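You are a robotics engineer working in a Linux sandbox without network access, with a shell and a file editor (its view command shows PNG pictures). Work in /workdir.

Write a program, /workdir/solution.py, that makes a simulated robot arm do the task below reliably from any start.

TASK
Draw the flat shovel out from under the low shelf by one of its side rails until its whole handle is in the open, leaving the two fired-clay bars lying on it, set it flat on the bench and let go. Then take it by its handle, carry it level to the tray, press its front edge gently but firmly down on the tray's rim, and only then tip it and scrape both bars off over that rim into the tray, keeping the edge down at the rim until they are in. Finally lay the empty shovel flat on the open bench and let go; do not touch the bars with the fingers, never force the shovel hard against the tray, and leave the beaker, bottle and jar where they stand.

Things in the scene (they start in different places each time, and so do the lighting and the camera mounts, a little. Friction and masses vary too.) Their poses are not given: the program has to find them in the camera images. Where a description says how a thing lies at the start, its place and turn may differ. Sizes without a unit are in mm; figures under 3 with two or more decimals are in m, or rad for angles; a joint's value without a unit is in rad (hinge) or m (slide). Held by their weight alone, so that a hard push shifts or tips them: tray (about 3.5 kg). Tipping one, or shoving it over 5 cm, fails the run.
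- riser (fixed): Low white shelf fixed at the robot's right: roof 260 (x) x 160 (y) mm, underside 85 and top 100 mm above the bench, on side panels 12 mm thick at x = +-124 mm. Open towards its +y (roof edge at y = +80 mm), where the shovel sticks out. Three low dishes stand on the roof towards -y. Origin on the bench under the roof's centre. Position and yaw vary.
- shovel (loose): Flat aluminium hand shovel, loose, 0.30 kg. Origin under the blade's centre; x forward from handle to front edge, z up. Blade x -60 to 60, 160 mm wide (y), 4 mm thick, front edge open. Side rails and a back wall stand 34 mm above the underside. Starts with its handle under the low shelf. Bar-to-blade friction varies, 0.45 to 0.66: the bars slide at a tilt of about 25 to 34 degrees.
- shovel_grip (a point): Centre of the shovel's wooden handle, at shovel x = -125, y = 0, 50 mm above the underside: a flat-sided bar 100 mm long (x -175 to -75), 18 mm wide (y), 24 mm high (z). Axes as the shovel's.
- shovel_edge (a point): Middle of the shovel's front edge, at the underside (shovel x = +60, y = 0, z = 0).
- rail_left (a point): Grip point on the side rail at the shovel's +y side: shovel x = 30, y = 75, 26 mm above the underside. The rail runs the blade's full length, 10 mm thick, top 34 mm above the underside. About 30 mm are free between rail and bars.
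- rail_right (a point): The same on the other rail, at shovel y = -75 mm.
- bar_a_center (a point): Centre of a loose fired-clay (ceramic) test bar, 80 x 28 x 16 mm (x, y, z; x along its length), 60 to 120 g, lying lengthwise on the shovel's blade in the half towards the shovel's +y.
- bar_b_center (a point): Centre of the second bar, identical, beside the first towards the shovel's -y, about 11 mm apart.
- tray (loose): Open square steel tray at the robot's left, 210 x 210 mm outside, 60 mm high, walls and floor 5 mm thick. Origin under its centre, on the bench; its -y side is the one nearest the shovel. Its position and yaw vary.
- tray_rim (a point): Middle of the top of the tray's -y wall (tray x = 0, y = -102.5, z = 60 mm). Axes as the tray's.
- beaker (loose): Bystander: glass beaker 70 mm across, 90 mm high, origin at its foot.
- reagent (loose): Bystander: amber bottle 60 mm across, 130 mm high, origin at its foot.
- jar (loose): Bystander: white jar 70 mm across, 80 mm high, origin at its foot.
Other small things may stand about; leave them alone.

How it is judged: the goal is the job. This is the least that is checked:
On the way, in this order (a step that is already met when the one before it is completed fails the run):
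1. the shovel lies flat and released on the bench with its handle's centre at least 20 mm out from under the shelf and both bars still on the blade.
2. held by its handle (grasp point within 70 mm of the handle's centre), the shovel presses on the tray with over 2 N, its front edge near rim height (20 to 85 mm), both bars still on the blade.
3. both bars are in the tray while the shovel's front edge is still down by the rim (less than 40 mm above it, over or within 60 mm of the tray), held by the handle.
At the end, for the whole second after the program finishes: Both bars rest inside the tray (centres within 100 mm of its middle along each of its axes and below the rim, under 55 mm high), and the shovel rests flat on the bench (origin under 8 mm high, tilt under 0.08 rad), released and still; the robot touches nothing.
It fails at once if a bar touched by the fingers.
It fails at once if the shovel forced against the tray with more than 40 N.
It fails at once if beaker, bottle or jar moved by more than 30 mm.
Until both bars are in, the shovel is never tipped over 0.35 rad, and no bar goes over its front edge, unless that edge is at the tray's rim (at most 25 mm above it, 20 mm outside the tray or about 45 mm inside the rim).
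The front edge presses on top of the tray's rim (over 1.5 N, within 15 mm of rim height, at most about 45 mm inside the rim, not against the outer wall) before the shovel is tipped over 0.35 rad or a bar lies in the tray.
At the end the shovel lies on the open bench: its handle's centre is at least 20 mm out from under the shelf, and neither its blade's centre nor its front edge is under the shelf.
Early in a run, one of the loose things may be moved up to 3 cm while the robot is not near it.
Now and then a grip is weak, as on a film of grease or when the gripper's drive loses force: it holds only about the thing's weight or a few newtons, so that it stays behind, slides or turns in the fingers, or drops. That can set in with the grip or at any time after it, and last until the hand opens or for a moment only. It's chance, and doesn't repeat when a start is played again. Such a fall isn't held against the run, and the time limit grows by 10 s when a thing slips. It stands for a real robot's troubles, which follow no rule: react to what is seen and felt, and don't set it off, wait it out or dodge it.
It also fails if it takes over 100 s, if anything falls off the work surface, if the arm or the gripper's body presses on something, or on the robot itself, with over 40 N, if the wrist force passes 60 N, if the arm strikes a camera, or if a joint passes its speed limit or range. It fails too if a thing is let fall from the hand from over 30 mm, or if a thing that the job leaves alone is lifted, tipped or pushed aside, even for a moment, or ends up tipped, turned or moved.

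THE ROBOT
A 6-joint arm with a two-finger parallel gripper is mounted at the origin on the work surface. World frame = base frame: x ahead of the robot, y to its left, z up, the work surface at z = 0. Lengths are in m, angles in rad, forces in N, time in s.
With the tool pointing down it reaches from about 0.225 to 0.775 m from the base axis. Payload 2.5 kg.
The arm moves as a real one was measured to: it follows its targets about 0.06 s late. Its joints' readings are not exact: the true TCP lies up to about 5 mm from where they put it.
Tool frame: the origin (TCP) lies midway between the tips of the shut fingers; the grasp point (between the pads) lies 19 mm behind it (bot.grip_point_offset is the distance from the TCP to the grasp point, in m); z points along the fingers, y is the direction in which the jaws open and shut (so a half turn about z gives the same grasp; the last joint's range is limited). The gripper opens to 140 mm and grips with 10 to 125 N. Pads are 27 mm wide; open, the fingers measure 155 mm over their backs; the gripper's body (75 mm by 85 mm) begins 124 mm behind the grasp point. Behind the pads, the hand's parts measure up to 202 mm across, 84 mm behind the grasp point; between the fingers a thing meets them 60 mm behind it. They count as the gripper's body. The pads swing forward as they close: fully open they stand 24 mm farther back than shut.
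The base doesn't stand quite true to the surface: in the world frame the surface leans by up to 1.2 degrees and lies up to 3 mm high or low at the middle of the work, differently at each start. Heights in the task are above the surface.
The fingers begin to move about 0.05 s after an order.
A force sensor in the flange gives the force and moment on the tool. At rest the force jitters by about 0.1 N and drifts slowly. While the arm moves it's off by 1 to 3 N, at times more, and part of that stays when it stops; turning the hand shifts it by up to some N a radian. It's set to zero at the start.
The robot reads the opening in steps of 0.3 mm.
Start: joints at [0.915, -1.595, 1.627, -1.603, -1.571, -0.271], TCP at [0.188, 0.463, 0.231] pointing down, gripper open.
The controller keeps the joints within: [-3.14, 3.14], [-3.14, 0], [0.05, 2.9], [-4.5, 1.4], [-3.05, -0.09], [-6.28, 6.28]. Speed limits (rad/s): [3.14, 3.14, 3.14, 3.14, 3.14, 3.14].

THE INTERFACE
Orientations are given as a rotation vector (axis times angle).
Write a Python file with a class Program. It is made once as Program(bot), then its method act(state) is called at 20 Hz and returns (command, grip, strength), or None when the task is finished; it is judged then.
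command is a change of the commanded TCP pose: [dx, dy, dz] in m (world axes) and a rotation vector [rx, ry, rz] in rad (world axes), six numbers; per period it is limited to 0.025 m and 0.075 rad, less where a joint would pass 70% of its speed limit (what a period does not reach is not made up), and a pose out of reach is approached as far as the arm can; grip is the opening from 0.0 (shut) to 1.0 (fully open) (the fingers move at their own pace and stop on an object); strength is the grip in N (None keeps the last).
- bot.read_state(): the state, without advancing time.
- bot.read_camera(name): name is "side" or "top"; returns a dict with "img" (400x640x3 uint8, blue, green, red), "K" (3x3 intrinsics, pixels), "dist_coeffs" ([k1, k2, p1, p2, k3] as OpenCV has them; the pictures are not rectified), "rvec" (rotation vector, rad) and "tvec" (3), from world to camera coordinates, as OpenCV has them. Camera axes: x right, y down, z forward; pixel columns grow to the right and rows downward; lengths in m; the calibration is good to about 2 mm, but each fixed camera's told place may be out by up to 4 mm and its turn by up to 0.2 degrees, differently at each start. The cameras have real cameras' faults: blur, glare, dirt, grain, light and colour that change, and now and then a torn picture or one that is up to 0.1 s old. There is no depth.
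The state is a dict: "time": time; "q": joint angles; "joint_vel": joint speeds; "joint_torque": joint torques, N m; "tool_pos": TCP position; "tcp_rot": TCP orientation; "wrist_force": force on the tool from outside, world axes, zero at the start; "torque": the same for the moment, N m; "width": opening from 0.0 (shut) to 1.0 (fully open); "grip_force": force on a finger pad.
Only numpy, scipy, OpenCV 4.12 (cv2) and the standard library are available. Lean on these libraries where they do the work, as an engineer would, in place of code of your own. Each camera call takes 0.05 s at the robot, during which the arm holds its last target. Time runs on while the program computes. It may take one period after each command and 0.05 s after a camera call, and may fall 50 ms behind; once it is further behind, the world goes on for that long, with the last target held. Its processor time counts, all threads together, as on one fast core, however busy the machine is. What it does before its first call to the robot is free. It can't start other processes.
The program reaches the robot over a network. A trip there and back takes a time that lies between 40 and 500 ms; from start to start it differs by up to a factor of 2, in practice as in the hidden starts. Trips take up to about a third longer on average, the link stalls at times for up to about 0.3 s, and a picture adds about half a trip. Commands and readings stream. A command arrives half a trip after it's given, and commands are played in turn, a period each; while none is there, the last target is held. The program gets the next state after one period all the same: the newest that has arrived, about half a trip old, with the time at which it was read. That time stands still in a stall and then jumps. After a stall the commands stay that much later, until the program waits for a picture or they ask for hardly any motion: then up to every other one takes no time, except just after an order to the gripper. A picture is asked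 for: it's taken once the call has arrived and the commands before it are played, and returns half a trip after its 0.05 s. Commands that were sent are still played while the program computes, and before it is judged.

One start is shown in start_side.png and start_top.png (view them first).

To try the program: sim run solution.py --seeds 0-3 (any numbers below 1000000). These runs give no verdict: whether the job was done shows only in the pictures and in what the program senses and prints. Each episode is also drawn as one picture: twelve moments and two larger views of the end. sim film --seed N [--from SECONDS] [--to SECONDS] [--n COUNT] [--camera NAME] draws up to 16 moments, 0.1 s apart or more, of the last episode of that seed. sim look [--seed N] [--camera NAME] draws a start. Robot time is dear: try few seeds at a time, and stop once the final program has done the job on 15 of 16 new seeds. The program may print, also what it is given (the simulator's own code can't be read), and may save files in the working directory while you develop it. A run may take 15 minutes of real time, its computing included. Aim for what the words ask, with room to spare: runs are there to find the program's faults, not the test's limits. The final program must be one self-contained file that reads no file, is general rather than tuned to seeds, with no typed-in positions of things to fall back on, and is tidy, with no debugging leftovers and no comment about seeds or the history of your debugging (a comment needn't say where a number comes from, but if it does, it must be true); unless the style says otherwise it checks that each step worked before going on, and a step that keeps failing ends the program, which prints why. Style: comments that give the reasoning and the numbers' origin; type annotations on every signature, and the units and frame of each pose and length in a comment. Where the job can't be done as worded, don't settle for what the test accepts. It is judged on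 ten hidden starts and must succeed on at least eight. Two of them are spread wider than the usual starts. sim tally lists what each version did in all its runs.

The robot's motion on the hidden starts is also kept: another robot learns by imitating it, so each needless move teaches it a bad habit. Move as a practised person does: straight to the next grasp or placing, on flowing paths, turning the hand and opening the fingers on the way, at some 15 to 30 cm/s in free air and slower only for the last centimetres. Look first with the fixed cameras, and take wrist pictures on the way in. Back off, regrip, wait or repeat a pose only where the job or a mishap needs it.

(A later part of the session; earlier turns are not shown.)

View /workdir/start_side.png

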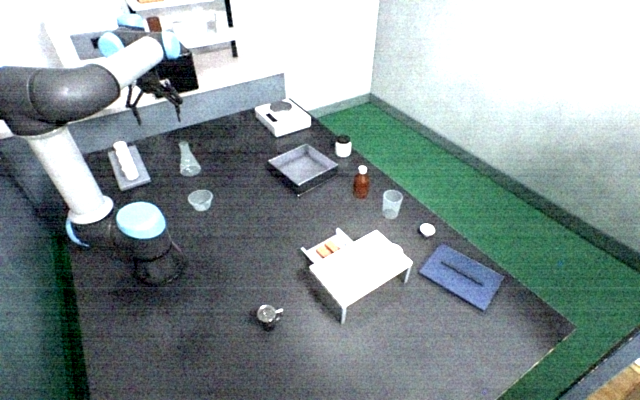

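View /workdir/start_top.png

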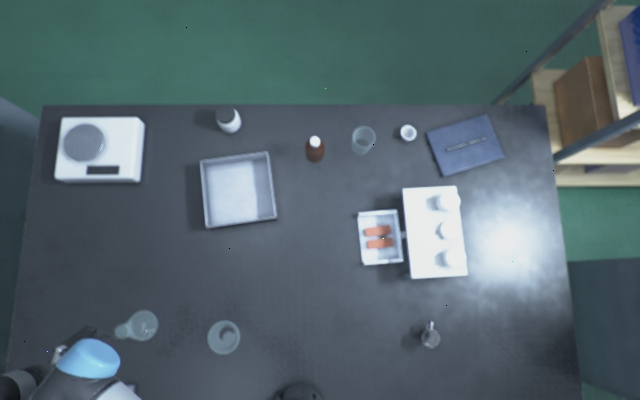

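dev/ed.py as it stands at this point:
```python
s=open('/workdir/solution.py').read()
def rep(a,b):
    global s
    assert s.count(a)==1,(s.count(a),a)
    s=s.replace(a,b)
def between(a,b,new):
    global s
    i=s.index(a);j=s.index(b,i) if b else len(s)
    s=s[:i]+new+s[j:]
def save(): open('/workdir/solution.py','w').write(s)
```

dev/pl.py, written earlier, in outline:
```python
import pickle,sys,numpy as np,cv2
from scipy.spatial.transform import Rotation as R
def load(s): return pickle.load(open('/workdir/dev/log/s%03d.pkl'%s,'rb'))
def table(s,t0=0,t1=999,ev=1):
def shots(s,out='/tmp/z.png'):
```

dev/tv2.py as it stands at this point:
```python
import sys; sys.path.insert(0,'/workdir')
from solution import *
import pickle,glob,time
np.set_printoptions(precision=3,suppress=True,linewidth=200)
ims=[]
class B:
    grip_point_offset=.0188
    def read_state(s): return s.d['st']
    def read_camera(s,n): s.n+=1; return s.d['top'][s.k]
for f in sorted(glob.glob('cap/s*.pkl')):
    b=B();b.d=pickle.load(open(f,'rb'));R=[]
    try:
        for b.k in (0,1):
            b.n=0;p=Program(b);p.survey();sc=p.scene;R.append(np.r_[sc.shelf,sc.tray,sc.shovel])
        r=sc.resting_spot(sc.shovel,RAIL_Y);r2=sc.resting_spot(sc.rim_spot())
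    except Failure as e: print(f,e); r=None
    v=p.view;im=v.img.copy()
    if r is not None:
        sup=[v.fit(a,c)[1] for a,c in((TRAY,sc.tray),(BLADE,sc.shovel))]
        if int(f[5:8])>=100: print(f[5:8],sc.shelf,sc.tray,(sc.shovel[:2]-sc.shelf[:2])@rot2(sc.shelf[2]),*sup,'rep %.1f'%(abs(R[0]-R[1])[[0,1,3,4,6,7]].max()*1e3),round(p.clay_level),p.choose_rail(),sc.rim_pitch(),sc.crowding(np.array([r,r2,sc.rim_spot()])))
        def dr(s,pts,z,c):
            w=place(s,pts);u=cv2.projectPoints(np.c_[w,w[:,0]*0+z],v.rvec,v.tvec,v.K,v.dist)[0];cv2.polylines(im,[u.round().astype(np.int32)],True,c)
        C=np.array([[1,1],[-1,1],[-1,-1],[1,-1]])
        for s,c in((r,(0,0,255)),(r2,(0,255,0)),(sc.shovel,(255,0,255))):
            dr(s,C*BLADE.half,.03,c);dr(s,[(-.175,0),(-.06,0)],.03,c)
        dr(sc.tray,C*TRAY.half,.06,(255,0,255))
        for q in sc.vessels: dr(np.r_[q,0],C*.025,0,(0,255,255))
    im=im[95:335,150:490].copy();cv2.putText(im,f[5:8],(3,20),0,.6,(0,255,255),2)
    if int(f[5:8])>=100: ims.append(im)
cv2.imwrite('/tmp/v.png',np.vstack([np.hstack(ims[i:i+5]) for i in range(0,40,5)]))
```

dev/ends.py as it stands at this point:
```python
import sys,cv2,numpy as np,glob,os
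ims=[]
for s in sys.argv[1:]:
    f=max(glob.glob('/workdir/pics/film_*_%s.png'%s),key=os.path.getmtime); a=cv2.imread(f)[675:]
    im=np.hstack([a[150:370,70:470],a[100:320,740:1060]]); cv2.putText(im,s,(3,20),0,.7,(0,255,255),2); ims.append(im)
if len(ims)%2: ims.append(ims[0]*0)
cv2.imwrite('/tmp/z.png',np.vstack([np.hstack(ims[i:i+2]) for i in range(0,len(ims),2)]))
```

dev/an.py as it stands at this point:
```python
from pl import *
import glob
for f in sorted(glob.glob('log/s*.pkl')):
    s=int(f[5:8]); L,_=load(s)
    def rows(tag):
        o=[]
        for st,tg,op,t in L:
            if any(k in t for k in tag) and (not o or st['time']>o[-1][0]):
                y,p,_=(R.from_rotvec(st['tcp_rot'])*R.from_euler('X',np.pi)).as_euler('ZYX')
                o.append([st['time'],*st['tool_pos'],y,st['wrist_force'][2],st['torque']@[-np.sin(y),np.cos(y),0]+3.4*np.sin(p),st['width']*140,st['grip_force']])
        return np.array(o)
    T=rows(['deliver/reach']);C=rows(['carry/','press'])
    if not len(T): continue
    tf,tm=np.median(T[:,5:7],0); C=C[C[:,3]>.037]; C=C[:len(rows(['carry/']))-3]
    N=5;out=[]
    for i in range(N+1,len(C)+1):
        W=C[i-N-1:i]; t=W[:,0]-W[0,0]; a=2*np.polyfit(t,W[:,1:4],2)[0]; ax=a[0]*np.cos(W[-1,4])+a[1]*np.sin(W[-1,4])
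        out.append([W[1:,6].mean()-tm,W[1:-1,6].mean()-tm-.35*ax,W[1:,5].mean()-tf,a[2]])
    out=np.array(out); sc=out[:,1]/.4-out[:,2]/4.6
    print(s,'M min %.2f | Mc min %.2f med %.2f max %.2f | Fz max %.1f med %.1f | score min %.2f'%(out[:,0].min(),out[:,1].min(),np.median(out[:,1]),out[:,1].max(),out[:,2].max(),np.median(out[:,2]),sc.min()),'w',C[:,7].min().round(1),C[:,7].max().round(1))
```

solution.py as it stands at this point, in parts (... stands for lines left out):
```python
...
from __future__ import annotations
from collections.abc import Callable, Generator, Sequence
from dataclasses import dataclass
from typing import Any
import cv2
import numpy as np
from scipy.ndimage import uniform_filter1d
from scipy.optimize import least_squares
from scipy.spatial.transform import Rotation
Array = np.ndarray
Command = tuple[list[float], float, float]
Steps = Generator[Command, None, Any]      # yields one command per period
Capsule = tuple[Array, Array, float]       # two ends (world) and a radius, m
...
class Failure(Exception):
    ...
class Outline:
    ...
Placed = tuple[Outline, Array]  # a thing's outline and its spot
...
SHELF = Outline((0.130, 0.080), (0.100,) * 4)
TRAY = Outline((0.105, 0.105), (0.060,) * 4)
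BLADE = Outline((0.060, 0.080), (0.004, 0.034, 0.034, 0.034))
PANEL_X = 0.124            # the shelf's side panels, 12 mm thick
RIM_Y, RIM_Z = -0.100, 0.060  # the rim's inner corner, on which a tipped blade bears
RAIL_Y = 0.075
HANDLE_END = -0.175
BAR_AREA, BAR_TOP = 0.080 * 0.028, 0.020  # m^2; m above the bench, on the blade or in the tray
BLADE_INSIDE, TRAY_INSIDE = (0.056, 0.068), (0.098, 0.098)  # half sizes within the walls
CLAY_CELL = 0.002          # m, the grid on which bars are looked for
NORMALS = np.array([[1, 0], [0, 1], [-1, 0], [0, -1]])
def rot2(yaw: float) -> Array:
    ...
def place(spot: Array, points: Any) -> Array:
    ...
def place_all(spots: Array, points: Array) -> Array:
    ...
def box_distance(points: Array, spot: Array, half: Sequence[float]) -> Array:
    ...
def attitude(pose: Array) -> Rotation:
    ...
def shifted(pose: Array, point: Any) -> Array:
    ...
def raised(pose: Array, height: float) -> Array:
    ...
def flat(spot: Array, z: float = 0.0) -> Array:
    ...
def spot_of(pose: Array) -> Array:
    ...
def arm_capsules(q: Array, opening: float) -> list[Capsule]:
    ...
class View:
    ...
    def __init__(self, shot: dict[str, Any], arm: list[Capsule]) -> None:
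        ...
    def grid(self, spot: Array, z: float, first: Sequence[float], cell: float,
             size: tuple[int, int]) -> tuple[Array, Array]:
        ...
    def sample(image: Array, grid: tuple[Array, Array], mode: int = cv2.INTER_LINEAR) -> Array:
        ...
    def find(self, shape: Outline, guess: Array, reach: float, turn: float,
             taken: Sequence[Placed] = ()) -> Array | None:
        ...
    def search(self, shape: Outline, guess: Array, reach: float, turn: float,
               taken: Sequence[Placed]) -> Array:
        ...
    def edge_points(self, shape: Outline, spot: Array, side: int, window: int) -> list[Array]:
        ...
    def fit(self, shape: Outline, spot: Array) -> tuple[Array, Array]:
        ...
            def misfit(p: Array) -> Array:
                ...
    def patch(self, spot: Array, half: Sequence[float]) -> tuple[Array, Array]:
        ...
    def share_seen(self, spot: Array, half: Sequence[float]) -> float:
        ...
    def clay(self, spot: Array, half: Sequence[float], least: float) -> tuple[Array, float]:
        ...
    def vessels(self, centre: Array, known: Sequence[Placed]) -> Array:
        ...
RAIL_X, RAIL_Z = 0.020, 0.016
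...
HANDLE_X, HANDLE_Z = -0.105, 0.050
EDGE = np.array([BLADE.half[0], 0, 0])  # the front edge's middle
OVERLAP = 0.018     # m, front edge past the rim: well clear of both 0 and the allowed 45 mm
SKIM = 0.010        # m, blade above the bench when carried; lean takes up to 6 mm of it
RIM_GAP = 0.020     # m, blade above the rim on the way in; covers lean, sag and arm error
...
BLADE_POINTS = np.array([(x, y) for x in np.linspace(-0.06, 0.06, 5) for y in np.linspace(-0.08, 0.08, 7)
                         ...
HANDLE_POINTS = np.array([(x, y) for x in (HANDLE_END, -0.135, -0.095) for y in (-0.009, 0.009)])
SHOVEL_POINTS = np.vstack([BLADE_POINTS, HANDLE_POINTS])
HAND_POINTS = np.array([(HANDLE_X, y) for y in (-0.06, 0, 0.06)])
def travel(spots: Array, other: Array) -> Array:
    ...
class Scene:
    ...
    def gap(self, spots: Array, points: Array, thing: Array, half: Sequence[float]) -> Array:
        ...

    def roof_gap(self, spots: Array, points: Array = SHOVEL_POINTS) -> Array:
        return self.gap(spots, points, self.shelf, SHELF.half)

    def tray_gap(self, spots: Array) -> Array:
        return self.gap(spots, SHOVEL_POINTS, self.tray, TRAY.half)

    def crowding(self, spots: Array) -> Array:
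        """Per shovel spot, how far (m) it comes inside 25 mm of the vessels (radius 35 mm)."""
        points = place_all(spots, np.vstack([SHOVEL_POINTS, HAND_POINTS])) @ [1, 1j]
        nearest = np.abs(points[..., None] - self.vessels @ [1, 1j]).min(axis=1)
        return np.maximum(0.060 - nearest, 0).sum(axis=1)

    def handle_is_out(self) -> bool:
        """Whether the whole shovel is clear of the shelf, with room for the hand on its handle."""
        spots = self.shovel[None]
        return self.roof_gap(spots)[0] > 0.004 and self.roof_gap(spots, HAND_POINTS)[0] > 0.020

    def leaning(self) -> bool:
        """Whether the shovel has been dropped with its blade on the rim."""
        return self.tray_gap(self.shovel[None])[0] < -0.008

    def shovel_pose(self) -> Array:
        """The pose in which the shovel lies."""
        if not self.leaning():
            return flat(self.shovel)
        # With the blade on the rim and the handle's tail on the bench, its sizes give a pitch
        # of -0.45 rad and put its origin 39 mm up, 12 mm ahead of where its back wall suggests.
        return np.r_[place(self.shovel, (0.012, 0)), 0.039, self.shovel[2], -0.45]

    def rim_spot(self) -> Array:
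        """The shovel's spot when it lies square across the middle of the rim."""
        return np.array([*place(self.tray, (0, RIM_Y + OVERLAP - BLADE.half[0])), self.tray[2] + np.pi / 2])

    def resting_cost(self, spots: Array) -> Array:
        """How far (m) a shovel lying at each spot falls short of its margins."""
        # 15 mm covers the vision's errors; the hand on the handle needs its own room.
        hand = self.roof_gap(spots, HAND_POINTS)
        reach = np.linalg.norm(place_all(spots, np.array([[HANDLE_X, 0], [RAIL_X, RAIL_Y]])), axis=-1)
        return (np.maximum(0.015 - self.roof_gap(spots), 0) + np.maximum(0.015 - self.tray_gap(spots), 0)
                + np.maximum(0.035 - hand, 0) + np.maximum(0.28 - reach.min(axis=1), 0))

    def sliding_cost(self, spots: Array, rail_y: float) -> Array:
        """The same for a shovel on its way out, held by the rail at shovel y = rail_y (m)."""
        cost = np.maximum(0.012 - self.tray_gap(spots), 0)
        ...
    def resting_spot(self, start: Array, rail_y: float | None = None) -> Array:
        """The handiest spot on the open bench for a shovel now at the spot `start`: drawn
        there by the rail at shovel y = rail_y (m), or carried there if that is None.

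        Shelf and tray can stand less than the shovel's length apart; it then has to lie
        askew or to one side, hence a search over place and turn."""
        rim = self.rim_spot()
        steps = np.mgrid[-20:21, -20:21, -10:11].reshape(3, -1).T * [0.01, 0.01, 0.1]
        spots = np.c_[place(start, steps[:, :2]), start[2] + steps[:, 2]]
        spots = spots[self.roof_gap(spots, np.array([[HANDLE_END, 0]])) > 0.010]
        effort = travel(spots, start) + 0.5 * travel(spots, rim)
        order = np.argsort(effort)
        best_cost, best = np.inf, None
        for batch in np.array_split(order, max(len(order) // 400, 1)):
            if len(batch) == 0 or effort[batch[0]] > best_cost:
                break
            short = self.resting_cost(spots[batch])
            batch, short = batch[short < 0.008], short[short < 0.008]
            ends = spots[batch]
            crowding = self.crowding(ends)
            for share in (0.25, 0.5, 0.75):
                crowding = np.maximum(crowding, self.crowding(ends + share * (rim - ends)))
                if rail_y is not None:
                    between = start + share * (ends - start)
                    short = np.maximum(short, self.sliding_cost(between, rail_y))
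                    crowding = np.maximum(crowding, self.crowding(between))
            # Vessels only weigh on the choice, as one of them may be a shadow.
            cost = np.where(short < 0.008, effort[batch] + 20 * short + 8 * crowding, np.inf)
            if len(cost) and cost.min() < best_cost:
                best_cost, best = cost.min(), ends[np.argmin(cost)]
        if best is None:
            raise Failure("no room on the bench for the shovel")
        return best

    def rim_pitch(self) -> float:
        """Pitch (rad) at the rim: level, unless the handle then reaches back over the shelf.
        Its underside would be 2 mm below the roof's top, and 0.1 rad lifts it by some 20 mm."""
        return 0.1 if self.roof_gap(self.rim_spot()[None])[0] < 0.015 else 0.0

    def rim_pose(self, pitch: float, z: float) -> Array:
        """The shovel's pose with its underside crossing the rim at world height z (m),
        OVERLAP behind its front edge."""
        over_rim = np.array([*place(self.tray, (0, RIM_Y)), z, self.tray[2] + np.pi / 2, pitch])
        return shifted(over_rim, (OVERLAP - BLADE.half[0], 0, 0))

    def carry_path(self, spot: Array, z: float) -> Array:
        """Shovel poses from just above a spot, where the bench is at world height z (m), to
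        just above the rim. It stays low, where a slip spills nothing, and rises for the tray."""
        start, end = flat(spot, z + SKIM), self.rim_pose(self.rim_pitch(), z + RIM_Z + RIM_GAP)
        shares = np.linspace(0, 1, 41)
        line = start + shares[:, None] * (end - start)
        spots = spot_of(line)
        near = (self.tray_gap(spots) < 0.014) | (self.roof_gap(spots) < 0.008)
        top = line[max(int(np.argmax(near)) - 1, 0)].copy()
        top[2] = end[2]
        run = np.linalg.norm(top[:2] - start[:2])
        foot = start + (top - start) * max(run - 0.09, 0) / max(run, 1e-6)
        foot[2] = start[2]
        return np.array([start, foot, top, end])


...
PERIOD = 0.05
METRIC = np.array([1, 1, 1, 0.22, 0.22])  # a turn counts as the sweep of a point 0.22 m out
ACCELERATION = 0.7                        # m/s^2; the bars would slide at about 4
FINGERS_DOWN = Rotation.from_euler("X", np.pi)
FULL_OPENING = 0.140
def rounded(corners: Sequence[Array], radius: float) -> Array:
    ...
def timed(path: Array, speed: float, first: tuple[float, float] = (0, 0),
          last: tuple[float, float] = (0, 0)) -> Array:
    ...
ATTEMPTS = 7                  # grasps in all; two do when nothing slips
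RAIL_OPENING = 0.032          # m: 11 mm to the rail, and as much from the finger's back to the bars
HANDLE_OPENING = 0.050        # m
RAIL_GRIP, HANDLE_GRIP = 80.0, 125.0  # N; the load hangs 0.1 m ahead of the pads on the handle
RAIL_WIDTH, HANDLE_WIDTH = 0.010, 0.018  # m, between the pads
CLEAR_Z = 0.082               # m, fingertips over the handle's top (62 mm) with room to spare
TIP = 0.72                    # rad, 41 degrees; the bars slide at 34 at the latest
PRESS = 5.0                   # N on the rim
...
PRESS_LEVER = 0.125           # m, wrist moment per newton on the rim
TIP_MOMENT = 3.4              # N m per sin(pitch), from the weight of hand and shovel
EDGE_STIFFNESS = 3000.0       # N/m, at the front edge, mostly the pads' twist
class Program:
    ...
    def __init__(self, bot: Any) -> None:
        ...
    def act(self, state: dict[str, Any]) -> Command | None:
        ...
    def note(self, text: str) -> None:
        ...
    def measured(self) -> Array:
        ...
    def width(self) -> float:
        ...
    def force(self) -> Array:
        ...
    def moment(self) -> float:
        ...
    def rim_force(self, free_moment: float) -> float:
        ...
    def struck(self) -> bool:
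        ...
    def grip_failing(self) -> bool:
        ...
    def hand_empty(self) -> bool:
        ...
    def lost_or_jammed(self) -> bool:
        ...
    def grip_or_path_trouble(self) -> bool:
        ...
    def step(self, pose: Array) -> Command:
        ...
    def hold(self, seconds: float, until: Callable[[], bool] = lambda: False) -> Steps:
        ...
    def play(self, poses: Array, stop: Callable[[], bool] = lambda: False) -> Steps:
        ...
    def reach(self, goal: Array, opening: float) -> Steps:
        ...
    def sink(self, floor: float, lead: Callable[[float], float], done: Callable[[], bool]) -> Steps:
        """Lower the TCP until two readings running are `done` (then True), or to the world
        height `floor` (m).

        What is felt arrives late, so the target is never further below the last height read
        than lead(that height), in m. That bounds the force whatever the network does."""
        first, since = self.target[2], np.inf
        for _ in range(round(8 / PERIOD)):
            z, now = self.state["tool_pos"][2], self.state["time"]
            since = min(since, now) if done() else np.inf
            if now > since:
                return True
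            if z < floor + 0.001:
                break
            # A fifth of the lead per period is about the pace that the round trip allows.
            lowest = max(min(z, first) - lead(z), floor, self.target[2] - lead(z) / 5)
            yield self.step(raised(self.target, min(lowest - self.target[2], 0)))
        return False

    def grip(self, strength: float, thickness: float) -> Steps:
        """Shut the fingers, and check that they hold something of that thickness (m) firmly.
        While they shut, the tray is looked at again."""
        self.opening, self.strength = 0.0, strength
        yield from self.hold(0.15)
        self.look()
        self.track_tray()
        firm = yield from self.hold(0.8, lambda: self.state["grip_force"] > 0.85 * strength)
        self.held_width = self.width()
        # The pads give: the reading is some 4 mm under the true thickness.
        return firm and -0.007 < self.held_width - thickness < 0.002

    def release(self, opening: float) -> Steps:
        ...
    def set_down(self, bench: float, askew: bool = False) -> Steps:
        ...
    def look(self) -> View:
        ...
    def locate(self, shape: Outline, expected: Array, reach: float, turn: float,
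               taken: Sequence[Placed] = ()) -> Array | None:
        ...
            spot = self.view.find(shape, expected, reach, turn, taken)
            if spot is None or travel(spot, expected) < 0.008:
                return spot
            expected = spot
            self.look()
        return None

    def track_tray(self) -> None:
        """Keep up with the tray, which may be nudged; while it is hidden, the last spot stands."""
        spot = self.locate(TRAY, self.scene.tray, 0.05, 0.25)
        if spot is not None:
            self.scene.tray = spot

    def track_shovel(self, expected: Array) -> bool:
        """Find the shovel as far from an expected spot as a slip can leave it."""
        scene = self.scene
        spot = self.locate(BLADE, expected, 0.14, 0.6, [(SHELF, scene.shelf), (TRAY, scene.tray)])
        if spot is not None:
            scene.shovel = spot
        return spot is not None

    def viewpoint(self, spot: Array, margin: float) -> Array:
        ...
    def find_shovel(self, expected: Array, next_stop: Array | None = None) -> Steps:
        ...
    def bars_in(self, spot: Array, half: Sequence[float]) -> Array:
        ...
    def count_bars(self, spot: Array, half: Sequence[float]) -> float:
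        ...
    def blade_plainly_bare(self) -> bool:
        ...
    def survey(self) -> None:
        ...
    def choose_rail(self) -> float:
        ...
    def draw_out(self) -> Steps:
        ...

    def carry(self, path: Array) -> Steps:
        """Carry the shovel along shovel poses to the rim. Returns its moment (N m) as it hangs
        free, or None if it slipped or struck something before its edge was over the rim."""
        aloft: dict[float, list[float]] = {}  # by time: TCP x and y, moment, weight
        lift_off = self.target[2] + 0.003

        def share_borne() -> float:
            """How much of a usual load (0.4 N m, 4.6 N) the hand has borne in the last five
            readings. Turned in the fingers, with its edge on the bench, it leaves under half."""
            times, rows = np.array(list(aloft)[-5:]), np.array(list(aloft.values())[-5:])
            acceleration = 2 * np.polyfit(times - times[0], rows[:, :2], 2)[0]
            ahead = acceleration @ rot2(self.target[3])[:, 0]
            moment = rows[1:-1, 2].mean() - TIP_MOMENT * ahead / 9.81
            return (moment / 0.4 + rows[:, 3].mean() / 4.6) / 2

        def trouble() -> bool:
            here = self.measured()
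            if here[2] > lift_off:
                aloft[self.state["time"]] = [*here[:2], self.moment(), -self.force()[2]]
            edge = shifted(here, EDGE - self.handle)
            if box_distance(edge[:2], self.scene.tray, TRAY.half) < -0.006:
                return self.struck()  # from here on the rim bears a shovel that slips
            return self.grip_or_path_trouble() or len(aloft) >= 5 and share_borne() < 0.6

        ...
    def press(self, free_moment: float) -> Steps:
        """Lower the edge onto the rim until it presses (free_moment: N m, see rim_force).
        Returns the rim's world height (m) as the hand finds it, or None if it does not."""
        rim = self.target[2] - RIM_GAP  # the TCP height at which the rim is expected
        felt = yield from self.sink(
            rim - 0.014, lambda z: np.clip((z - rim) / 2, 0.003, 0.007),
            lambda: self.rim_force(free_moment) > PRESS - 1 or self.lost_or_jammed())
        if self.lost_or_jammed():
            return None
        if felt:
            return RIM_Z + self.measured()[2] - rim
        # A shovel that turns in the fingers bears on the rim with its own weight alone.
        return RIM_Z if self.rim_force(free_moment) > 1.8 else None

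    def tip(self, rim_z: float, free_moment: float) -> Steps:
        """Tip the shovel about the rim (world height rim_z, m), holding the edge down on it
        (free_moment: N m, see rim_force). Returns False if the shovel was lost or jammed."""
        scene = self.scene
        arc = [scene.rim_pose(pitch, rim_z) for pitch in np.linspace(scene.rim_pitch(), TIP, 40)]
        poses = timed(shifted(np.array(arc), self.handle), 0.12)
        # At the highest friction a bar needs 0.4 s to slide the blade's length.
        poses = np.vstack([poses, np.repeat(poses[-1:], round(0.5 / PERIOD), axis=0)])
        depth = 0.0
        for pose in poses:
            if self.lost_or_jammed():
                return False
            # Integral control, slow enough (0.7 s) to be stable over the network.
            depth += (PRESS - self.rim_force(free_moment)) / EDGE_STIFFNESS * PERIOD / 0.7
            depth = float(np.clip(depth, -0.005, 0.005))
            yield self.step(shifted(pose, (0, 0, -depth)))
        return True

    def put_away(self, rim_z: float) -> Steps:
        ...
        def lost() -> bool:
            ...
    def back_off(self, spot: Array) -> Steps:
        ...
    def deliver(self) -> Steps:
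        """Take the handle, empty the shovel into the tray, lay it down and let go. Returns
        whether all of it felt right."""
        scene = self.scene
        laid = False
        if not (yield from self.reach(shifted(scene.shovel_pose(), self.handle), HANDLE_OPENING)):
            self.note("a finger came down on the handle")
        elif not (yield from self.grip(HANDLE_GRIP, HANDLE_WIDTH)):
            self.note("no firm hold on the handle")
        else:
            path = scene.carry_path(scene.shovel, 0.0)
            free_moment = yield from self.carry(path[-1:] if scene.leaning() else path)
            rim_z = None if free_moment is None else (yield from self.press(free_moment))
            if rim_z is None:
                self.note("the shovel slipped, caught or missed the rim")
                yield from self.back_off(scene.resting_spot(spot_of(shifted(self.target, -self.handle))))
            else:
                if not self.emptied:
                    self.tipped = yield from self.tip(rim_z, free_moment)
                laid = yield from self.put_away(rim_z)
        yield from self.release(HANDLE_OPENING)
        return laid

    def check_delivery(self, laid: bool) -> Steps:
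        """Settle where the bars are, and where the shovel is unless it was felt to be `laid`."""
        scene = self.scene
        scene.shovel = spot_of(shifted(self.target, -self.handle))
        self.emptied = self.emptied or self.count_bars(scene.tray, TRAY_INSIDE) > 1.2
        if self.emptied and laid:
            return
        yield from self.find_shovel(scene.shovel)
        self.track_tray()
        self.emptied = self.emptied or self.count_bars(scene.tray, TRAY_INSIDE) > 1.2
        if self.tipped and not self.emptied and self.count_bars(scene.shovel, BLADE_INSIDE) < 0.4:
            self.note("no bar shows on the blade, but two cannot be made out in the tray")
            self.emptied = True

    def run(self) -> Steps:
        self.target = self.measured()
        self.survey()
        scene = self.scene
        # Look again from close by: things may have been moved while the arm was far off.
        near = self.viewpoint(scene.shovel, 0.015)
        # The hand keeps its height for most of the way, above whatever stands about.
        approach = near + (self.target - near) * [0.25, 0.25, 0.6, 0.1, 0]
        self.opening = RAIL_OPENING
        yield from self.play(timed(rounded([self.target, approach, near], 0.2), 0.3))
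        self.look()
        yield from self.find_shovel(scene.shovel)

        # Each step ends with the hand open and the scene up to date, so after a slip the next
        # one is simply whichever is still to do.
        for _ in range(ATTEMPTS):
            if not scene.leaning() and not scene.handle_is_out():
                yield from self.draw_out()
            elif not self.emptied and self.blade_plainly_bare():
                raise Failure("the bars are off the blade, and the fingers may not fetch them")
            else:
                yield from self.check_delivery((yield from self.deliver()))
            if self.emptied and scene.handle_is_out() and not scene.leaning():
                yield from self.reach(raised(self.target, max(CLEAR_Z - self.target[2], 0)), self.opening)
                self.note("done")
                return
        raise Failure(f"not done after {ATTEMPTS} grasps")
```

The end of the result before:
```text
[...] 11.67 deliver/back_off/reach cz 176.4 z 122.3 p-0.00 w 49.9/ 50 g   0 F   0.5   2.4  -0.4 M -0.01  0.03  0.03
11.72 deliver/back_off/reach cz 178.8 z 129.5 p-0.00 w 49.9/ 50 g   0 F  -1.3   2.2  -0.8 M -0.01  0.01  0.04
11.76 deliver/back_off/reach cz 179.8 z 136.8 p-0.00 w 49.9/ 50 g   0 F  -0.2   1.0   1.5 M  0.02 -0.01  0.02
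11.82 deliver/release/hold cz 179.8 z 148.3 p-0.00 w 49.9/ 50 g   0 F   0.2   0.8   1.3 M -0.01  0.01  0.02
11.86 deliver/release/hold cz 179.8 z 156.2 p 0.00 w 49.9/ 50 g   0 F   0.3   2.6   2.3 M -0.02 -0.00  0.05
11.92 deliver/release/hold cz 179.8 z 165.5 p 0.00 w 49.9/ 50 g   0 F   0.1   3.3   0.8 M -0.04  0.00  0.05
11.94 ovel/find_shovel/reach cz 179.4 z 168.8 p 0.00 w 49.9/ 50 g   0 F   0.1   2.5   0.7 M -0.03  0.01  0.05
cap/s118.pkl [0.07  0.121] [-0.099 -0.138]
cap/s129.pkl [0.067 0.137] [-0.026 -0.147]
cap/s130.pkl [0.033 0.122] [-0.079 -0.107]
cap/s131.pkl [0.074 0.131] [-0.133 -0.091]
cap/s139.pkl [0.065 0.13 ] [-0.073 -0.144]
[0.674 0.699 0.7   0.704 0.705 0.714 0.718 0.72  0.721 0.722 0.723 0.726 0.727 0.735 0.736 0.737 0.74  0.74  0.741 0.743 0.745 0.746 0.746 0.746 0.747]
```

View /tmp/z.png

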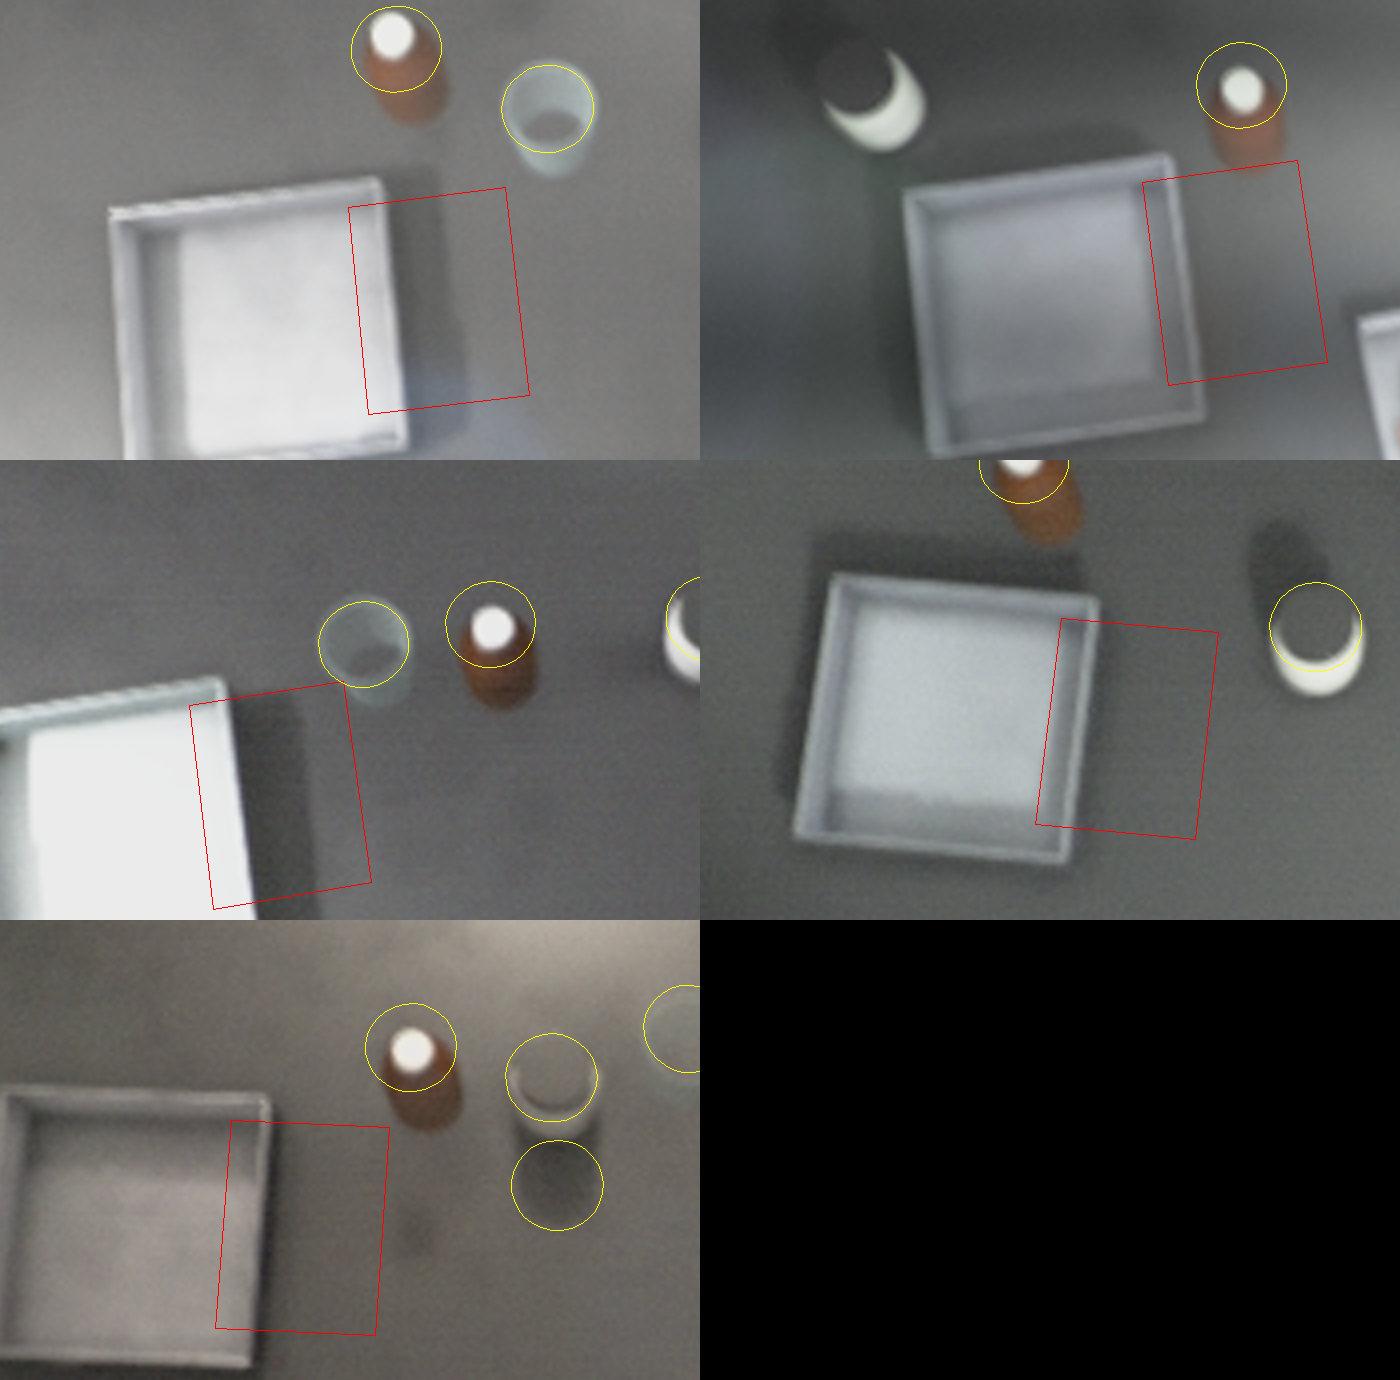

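```bash
cd /workdir/dev; python3 - <<'E'
from ed import *
between("    def crowding(self","    def handle_is_out",'''    def crowding(self, spots: Array, points: Array = SHOVEL_POINTS) -> Array:
        """Per shovel spot, how far (m) its points come inside 25 mm of the vessels (radius 35 mm)."""
        placed = place_all(spots, points) @ [1, 1j]
        nearest = np.abs(placed[..., None] - self.vessels @ [1, 1j]).min(axis=1)
        return np.maximum(0.060 - nearest, 0).sum(axis=1)

''')
between("    def leaning(self","    def resting_cost",'''    def rim_spot(self) -> Array:
        """The shovel's spot when it lies square across the rim: in the middle, unless a vessel
        stands in the way. Shifted 10 mm the blade still dips between the side walls; shifted
        30 mm its corner rests squarely on one, with the bars still well inside."""
        shifts = np.array([0, -0.010, 0.010, -0.030, 0.030])
        along = np.c_[shifts, np.full(len(shifts), RIM_Y + OVERLAP - BLADE.half[0])]
        spots = np.c_[place(self.tray, along), np.full(len(shifts), self.tray[2] + np.pi / 2)]
        return spots[np.argmin(self.crowding(spots) + 0.4 * np.abs(shifts))]

''')
rep('''            crowding = self.crowding(ends)
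''','''            crowding = self.crowding(ends, np.vstack([SHOVEL_POINTS, HAND_POINTS]))
''')
rep('''                crowding = np.maximum(crowding, self.crowding(ends + share * (rim - ends)))
''','''                crowding = np.maximum(crowding, self.crowding(ends + share * (rim - ends)) - unavoidable)
''')
rep('''        rim = self.rim_spot()
        steps''','''        rim = self.rim_spot()
        unavoidable = self.crowding(rim[None])[0]
        steps''')
between("    def rim_pose(self","    def carry_path",'''    def rim_poses(self, pitches: Sequence[float], z: float) -> Array:
        """The shovel's poses at the rim, whose top is at world height z (m), for pitches (rad).
        It turns about the rim's inner corner, or about its own edge if that lies on a side wall."""
        spot = self.rim_spot()
        shift = (spot[:2] - self.tray[:2]) @ rot2(self.tray[2])[:, 0]
        pivot = EDGE if abs(shift) > 0.020 else EDGE - [OVERLAP, 0, 0]
        poses = np.tile(shifted(flat(spot, z), pivot), (len(pitches), 1))
        poses[:, 4] = pitches
        return shifted(poses, -pivot)

''')
rep("        start, end = flat(spot, z + SKIM), self.rim_pose(self.rim_pitch(), z + RIM_Z + RIM_GAP)\n","        start = flat(spot, z + SKIM)\n        end = self.rim_poses([self.rim_pitch()], z + RIM_Z + RIM_GAP)[0]\n")
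rep('''        arc = [scene.rim_pose(pitch, rim_z) for pitch in np.linspace(scene.rim_pitch(), TIP, 40)]
        poses = timed(shifted(np.array(arc), self.handle), 0.12)''','''        arc = scene.rim_poses(np.linspace(scene.rim_pitch(), TIP, 40), rim_z)
        poses = timed(shifted(arc, self.handle), 0.12)''')
rep("np.clip(depth, -0.005, 0.005)","np.clip(depth, -0.012, 0.005)")
rep("shifted(scene.shovel_pose(), self.handle)","shifted(flat(scene.shovel), self.handle)")
rep('''            path = scene.carry_path(scene.shovel, 0.0)
            free_moment = yield from self.carry(path[-1:] if scene.leaning() else path)
''','''            free_moment = yield from self.carry(scene.carry_path(scene.shovel, 0.0))
''')
rep('''                if not self.emptied:
                    self.tipped = yield from self.tip(rim_z, free_moment)
''','''                self.tipped = yield from self.tip(rim_z, free_moment)
''')
rep("if not scene.leaning() and not scene.handle_is_out():","if not scene.handle_is_out():")
rep("            elif not self.emptied and self.blade_plainly_bare():","            elif self.blade_plainly_bare():")
rep('''            if self.emptied and scene.handle_is_out() and not scene.leaning():
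''','''            if scene.tray_gap(scene.shovel[None])[0] < -0.012:
                raise Failure("the shovel has fallen and lies on the tray")
            if self.emptied and scene.handle_is_out():
''')
# stall-proof detectors
between("        def share_borne()","        def trouble()",'''        def turned() -> bool:
            """Turned in the fingers, with its edge on the bench, the shovel leaves the hand
            about half of its usual load (0.4 N m and 4.6 N), or less."""
            times, rows = np.array(list(aloft)[-5:]), np.array(list(aloft.values())[-5:])
            if len(times) < 5 or np.ptp(rows[:, 2]) > 0.3:  # a jolt, as from a stalled link
                return False
            acceleration = 2 * np.polyfit(times - times[0], rows[:, :2], 2)[0]
            ahead = acceleration @ rot2(self.target[3])[:, 0]
            moment = rows[1:-1, 2].mean() - TIP_MOMENT * ahead / 9.81
            return (moment / 0.4 + rows[:, 3].mean() / 4.6) / 2 < 0.6

''')
rep("or len(aloft) >= 5 and share_borne() < 0.6","or turned()")
rep('''Lower the TCP until two readings running are `done` (then True), or to the world
        height `floor` (m).''','''Lower the TCP until `done` holds for three readings, which outlasts a jolt (then
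        True), or to the world height `floor` (m).''')
rep('''        first, since = self.target[2], np.inf
''','''        first = self.target[2]
        streak: set[float] = set()  # the times of those readings
''')
rep('''            z, now = self.state["tool_pos"][2], self.state["time"]
            since = min(since, now) if done() else np.inf
            if now > since:
                return True
            if z < floor + 0.001:
''','''            z = self.state["tool_pos"][2]
            streak = streak | {self.state["time"]} if done() else set()
            if len(streak) >= 3:
                return True
            if z < floor + 0.001 and not streak:
''')
rep('''        felt = yield from self.sink(
            rim - 0.014, lambda z: np.clip((z - rim) / 2, 0.003, 0.007),
            lambda: self.rim_force(free_moment) > PRESS - 1 or self.lost_or_jammed())
''','''
        def pressing() -> bool:
            # Until the readings show the hand there, braking looks like contact.
            arrived = np.linalg.norm(self.measured()[:2] - self.target[:2]) < 0.002
            return arrived and self.rim_force(free_moment) > PRESS - 2 or self.lost_or_jammed()

        felt = yield from self.sink(rim - 0.014, lambda z: np.clip((z - rim) / 2, 0.003, 0.006), pressing)
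''')
between("    def track_tray(self","    def track_shovel",'''    def track_surroundings(self) -> None:
        """Keep up with the tray and the vessels, which may be nudged by up to 30 mm. Whatever
        is hidden in the newest picture is taken to be where it was."""
        scene = self.scene
        spot = self.locate(TRAY, scene.tray, 0.05, 0.25)
        if spot is not None:
            scene.tray = spot
        seen = self.view.vessels((scene.shelf[:2] + scene.tray[:2]) / 2,
                                 [(SHELF, scene.shelf), (TRAY, scene.tray), (BLADE, scene.shovel)])
        for vessel in scene.vessels:
            distances = np.linalg.norm(seen - vessel, axis=1)
            if len(seen) and distances.min() < 0.04:
                vessel[:] = seen[np.argmin(distances)]

''')
s_=open('/dev/null')
import ed
ed.s=ed.s.replace("self.track_tray()","self.track_surroundings()").replace("While they shut, the tray is looked at again.","While they shut, the surroundings are looked at again.")
save()
E
python3 tv2.py | awk '{print $1,$(NF-4),$(NF-3),$(NF-2),$(NF-1),$NF}' | grep -v "0. 0. 0.\]"; python3 -c "
import cv2;a=cv2.imread('/tmp/v.png');cv2.imwrite('/tmp/z.png',a[1200:])"
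cat > an.py <<'E'
from pl import *
import glob
for f in sorted(glob.glob('log/s*.pkl')):
    s=int(f[5:8]); L,_=load(s); segs=[];tar=[];prev=''
    for st,tg,op,t in L:
        y,p,_=(R.from_rotvec(st['tcp_rot'])*R.from_euler('X',np.pi)).as_euler('ZYX')
        r=[st['time'],*st['tool_pos'],y,st['wrist_force'][2],st['torque']@[-np.sin(y),np.cos(y),0]+3.4*np.sin(p)]
        if t=='deliver/reach':
            if prev!=t: tar=[]
            tar.append(r)
        if 'carry/' in t:
            if 'carry/' not in prev: segs.append((np.median(tar,0)[5:7],[]))
            if r[3]>.0342 and (not segs[-1][1] or r[0]>segs[-1][1][-1][0]): segs[-1][1].append(r)
        prev=t
    o=[]
    for (tf,tm),C in segs:
        C=np.array(C);sc=[9]
        for i in range(5,len(C)+1):
            W=C[i-5:i]
            if np.ptp(W[:,6])>.3: continue
            a=2*np.polyfit(W[:,0]-W[0,0],W[:,1:3],2)[0]@[np.cos(W[-1,4]),np.sin(W[-1,4])]
            sc.append(((W[1:-1,6].mean()-tm-3.4*a/9.81)/.4-(W[:,5].mean()-tf)/4.6)/2)
        o.append('%.2f (%d/%d)'%(min(sc),len(sc)-1,len(C)-4))
    print(s,o)
E
python3 an.py
```

View /tmp/z.png

```text
0 []
1 []
3 ['1.00 (22/27)', '0.86 (13/13)']
4 ['1.18 (10/16)']
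5 ['0.82 (13/24)']
6 ['0.93 (11/13)']
7 ['0.72 (18/25)']
8 ['0.88 (21/21)']
9 ['0.50 (17/21)', '0.98 (15/18)']
10 ['0.80 (27/34)']
11 ['0.94 (16/17)']
13 ['0.96 (18/25)']
14 ['0.92 (25/27)']
15 ['0.97 (12/18)', '0.85 (15/15)', '1.50 (4/11)']
16 ['0.96 (31/32)', '1.40 (12/13)']
17 ['0.73 (24/27)']
18 ['0.98 (20/21)']
19 ['9.00 (0/0)', '9.00 (0/-4)', '0.84 (16/17)']
20 ['0.86 (6/10)']
```

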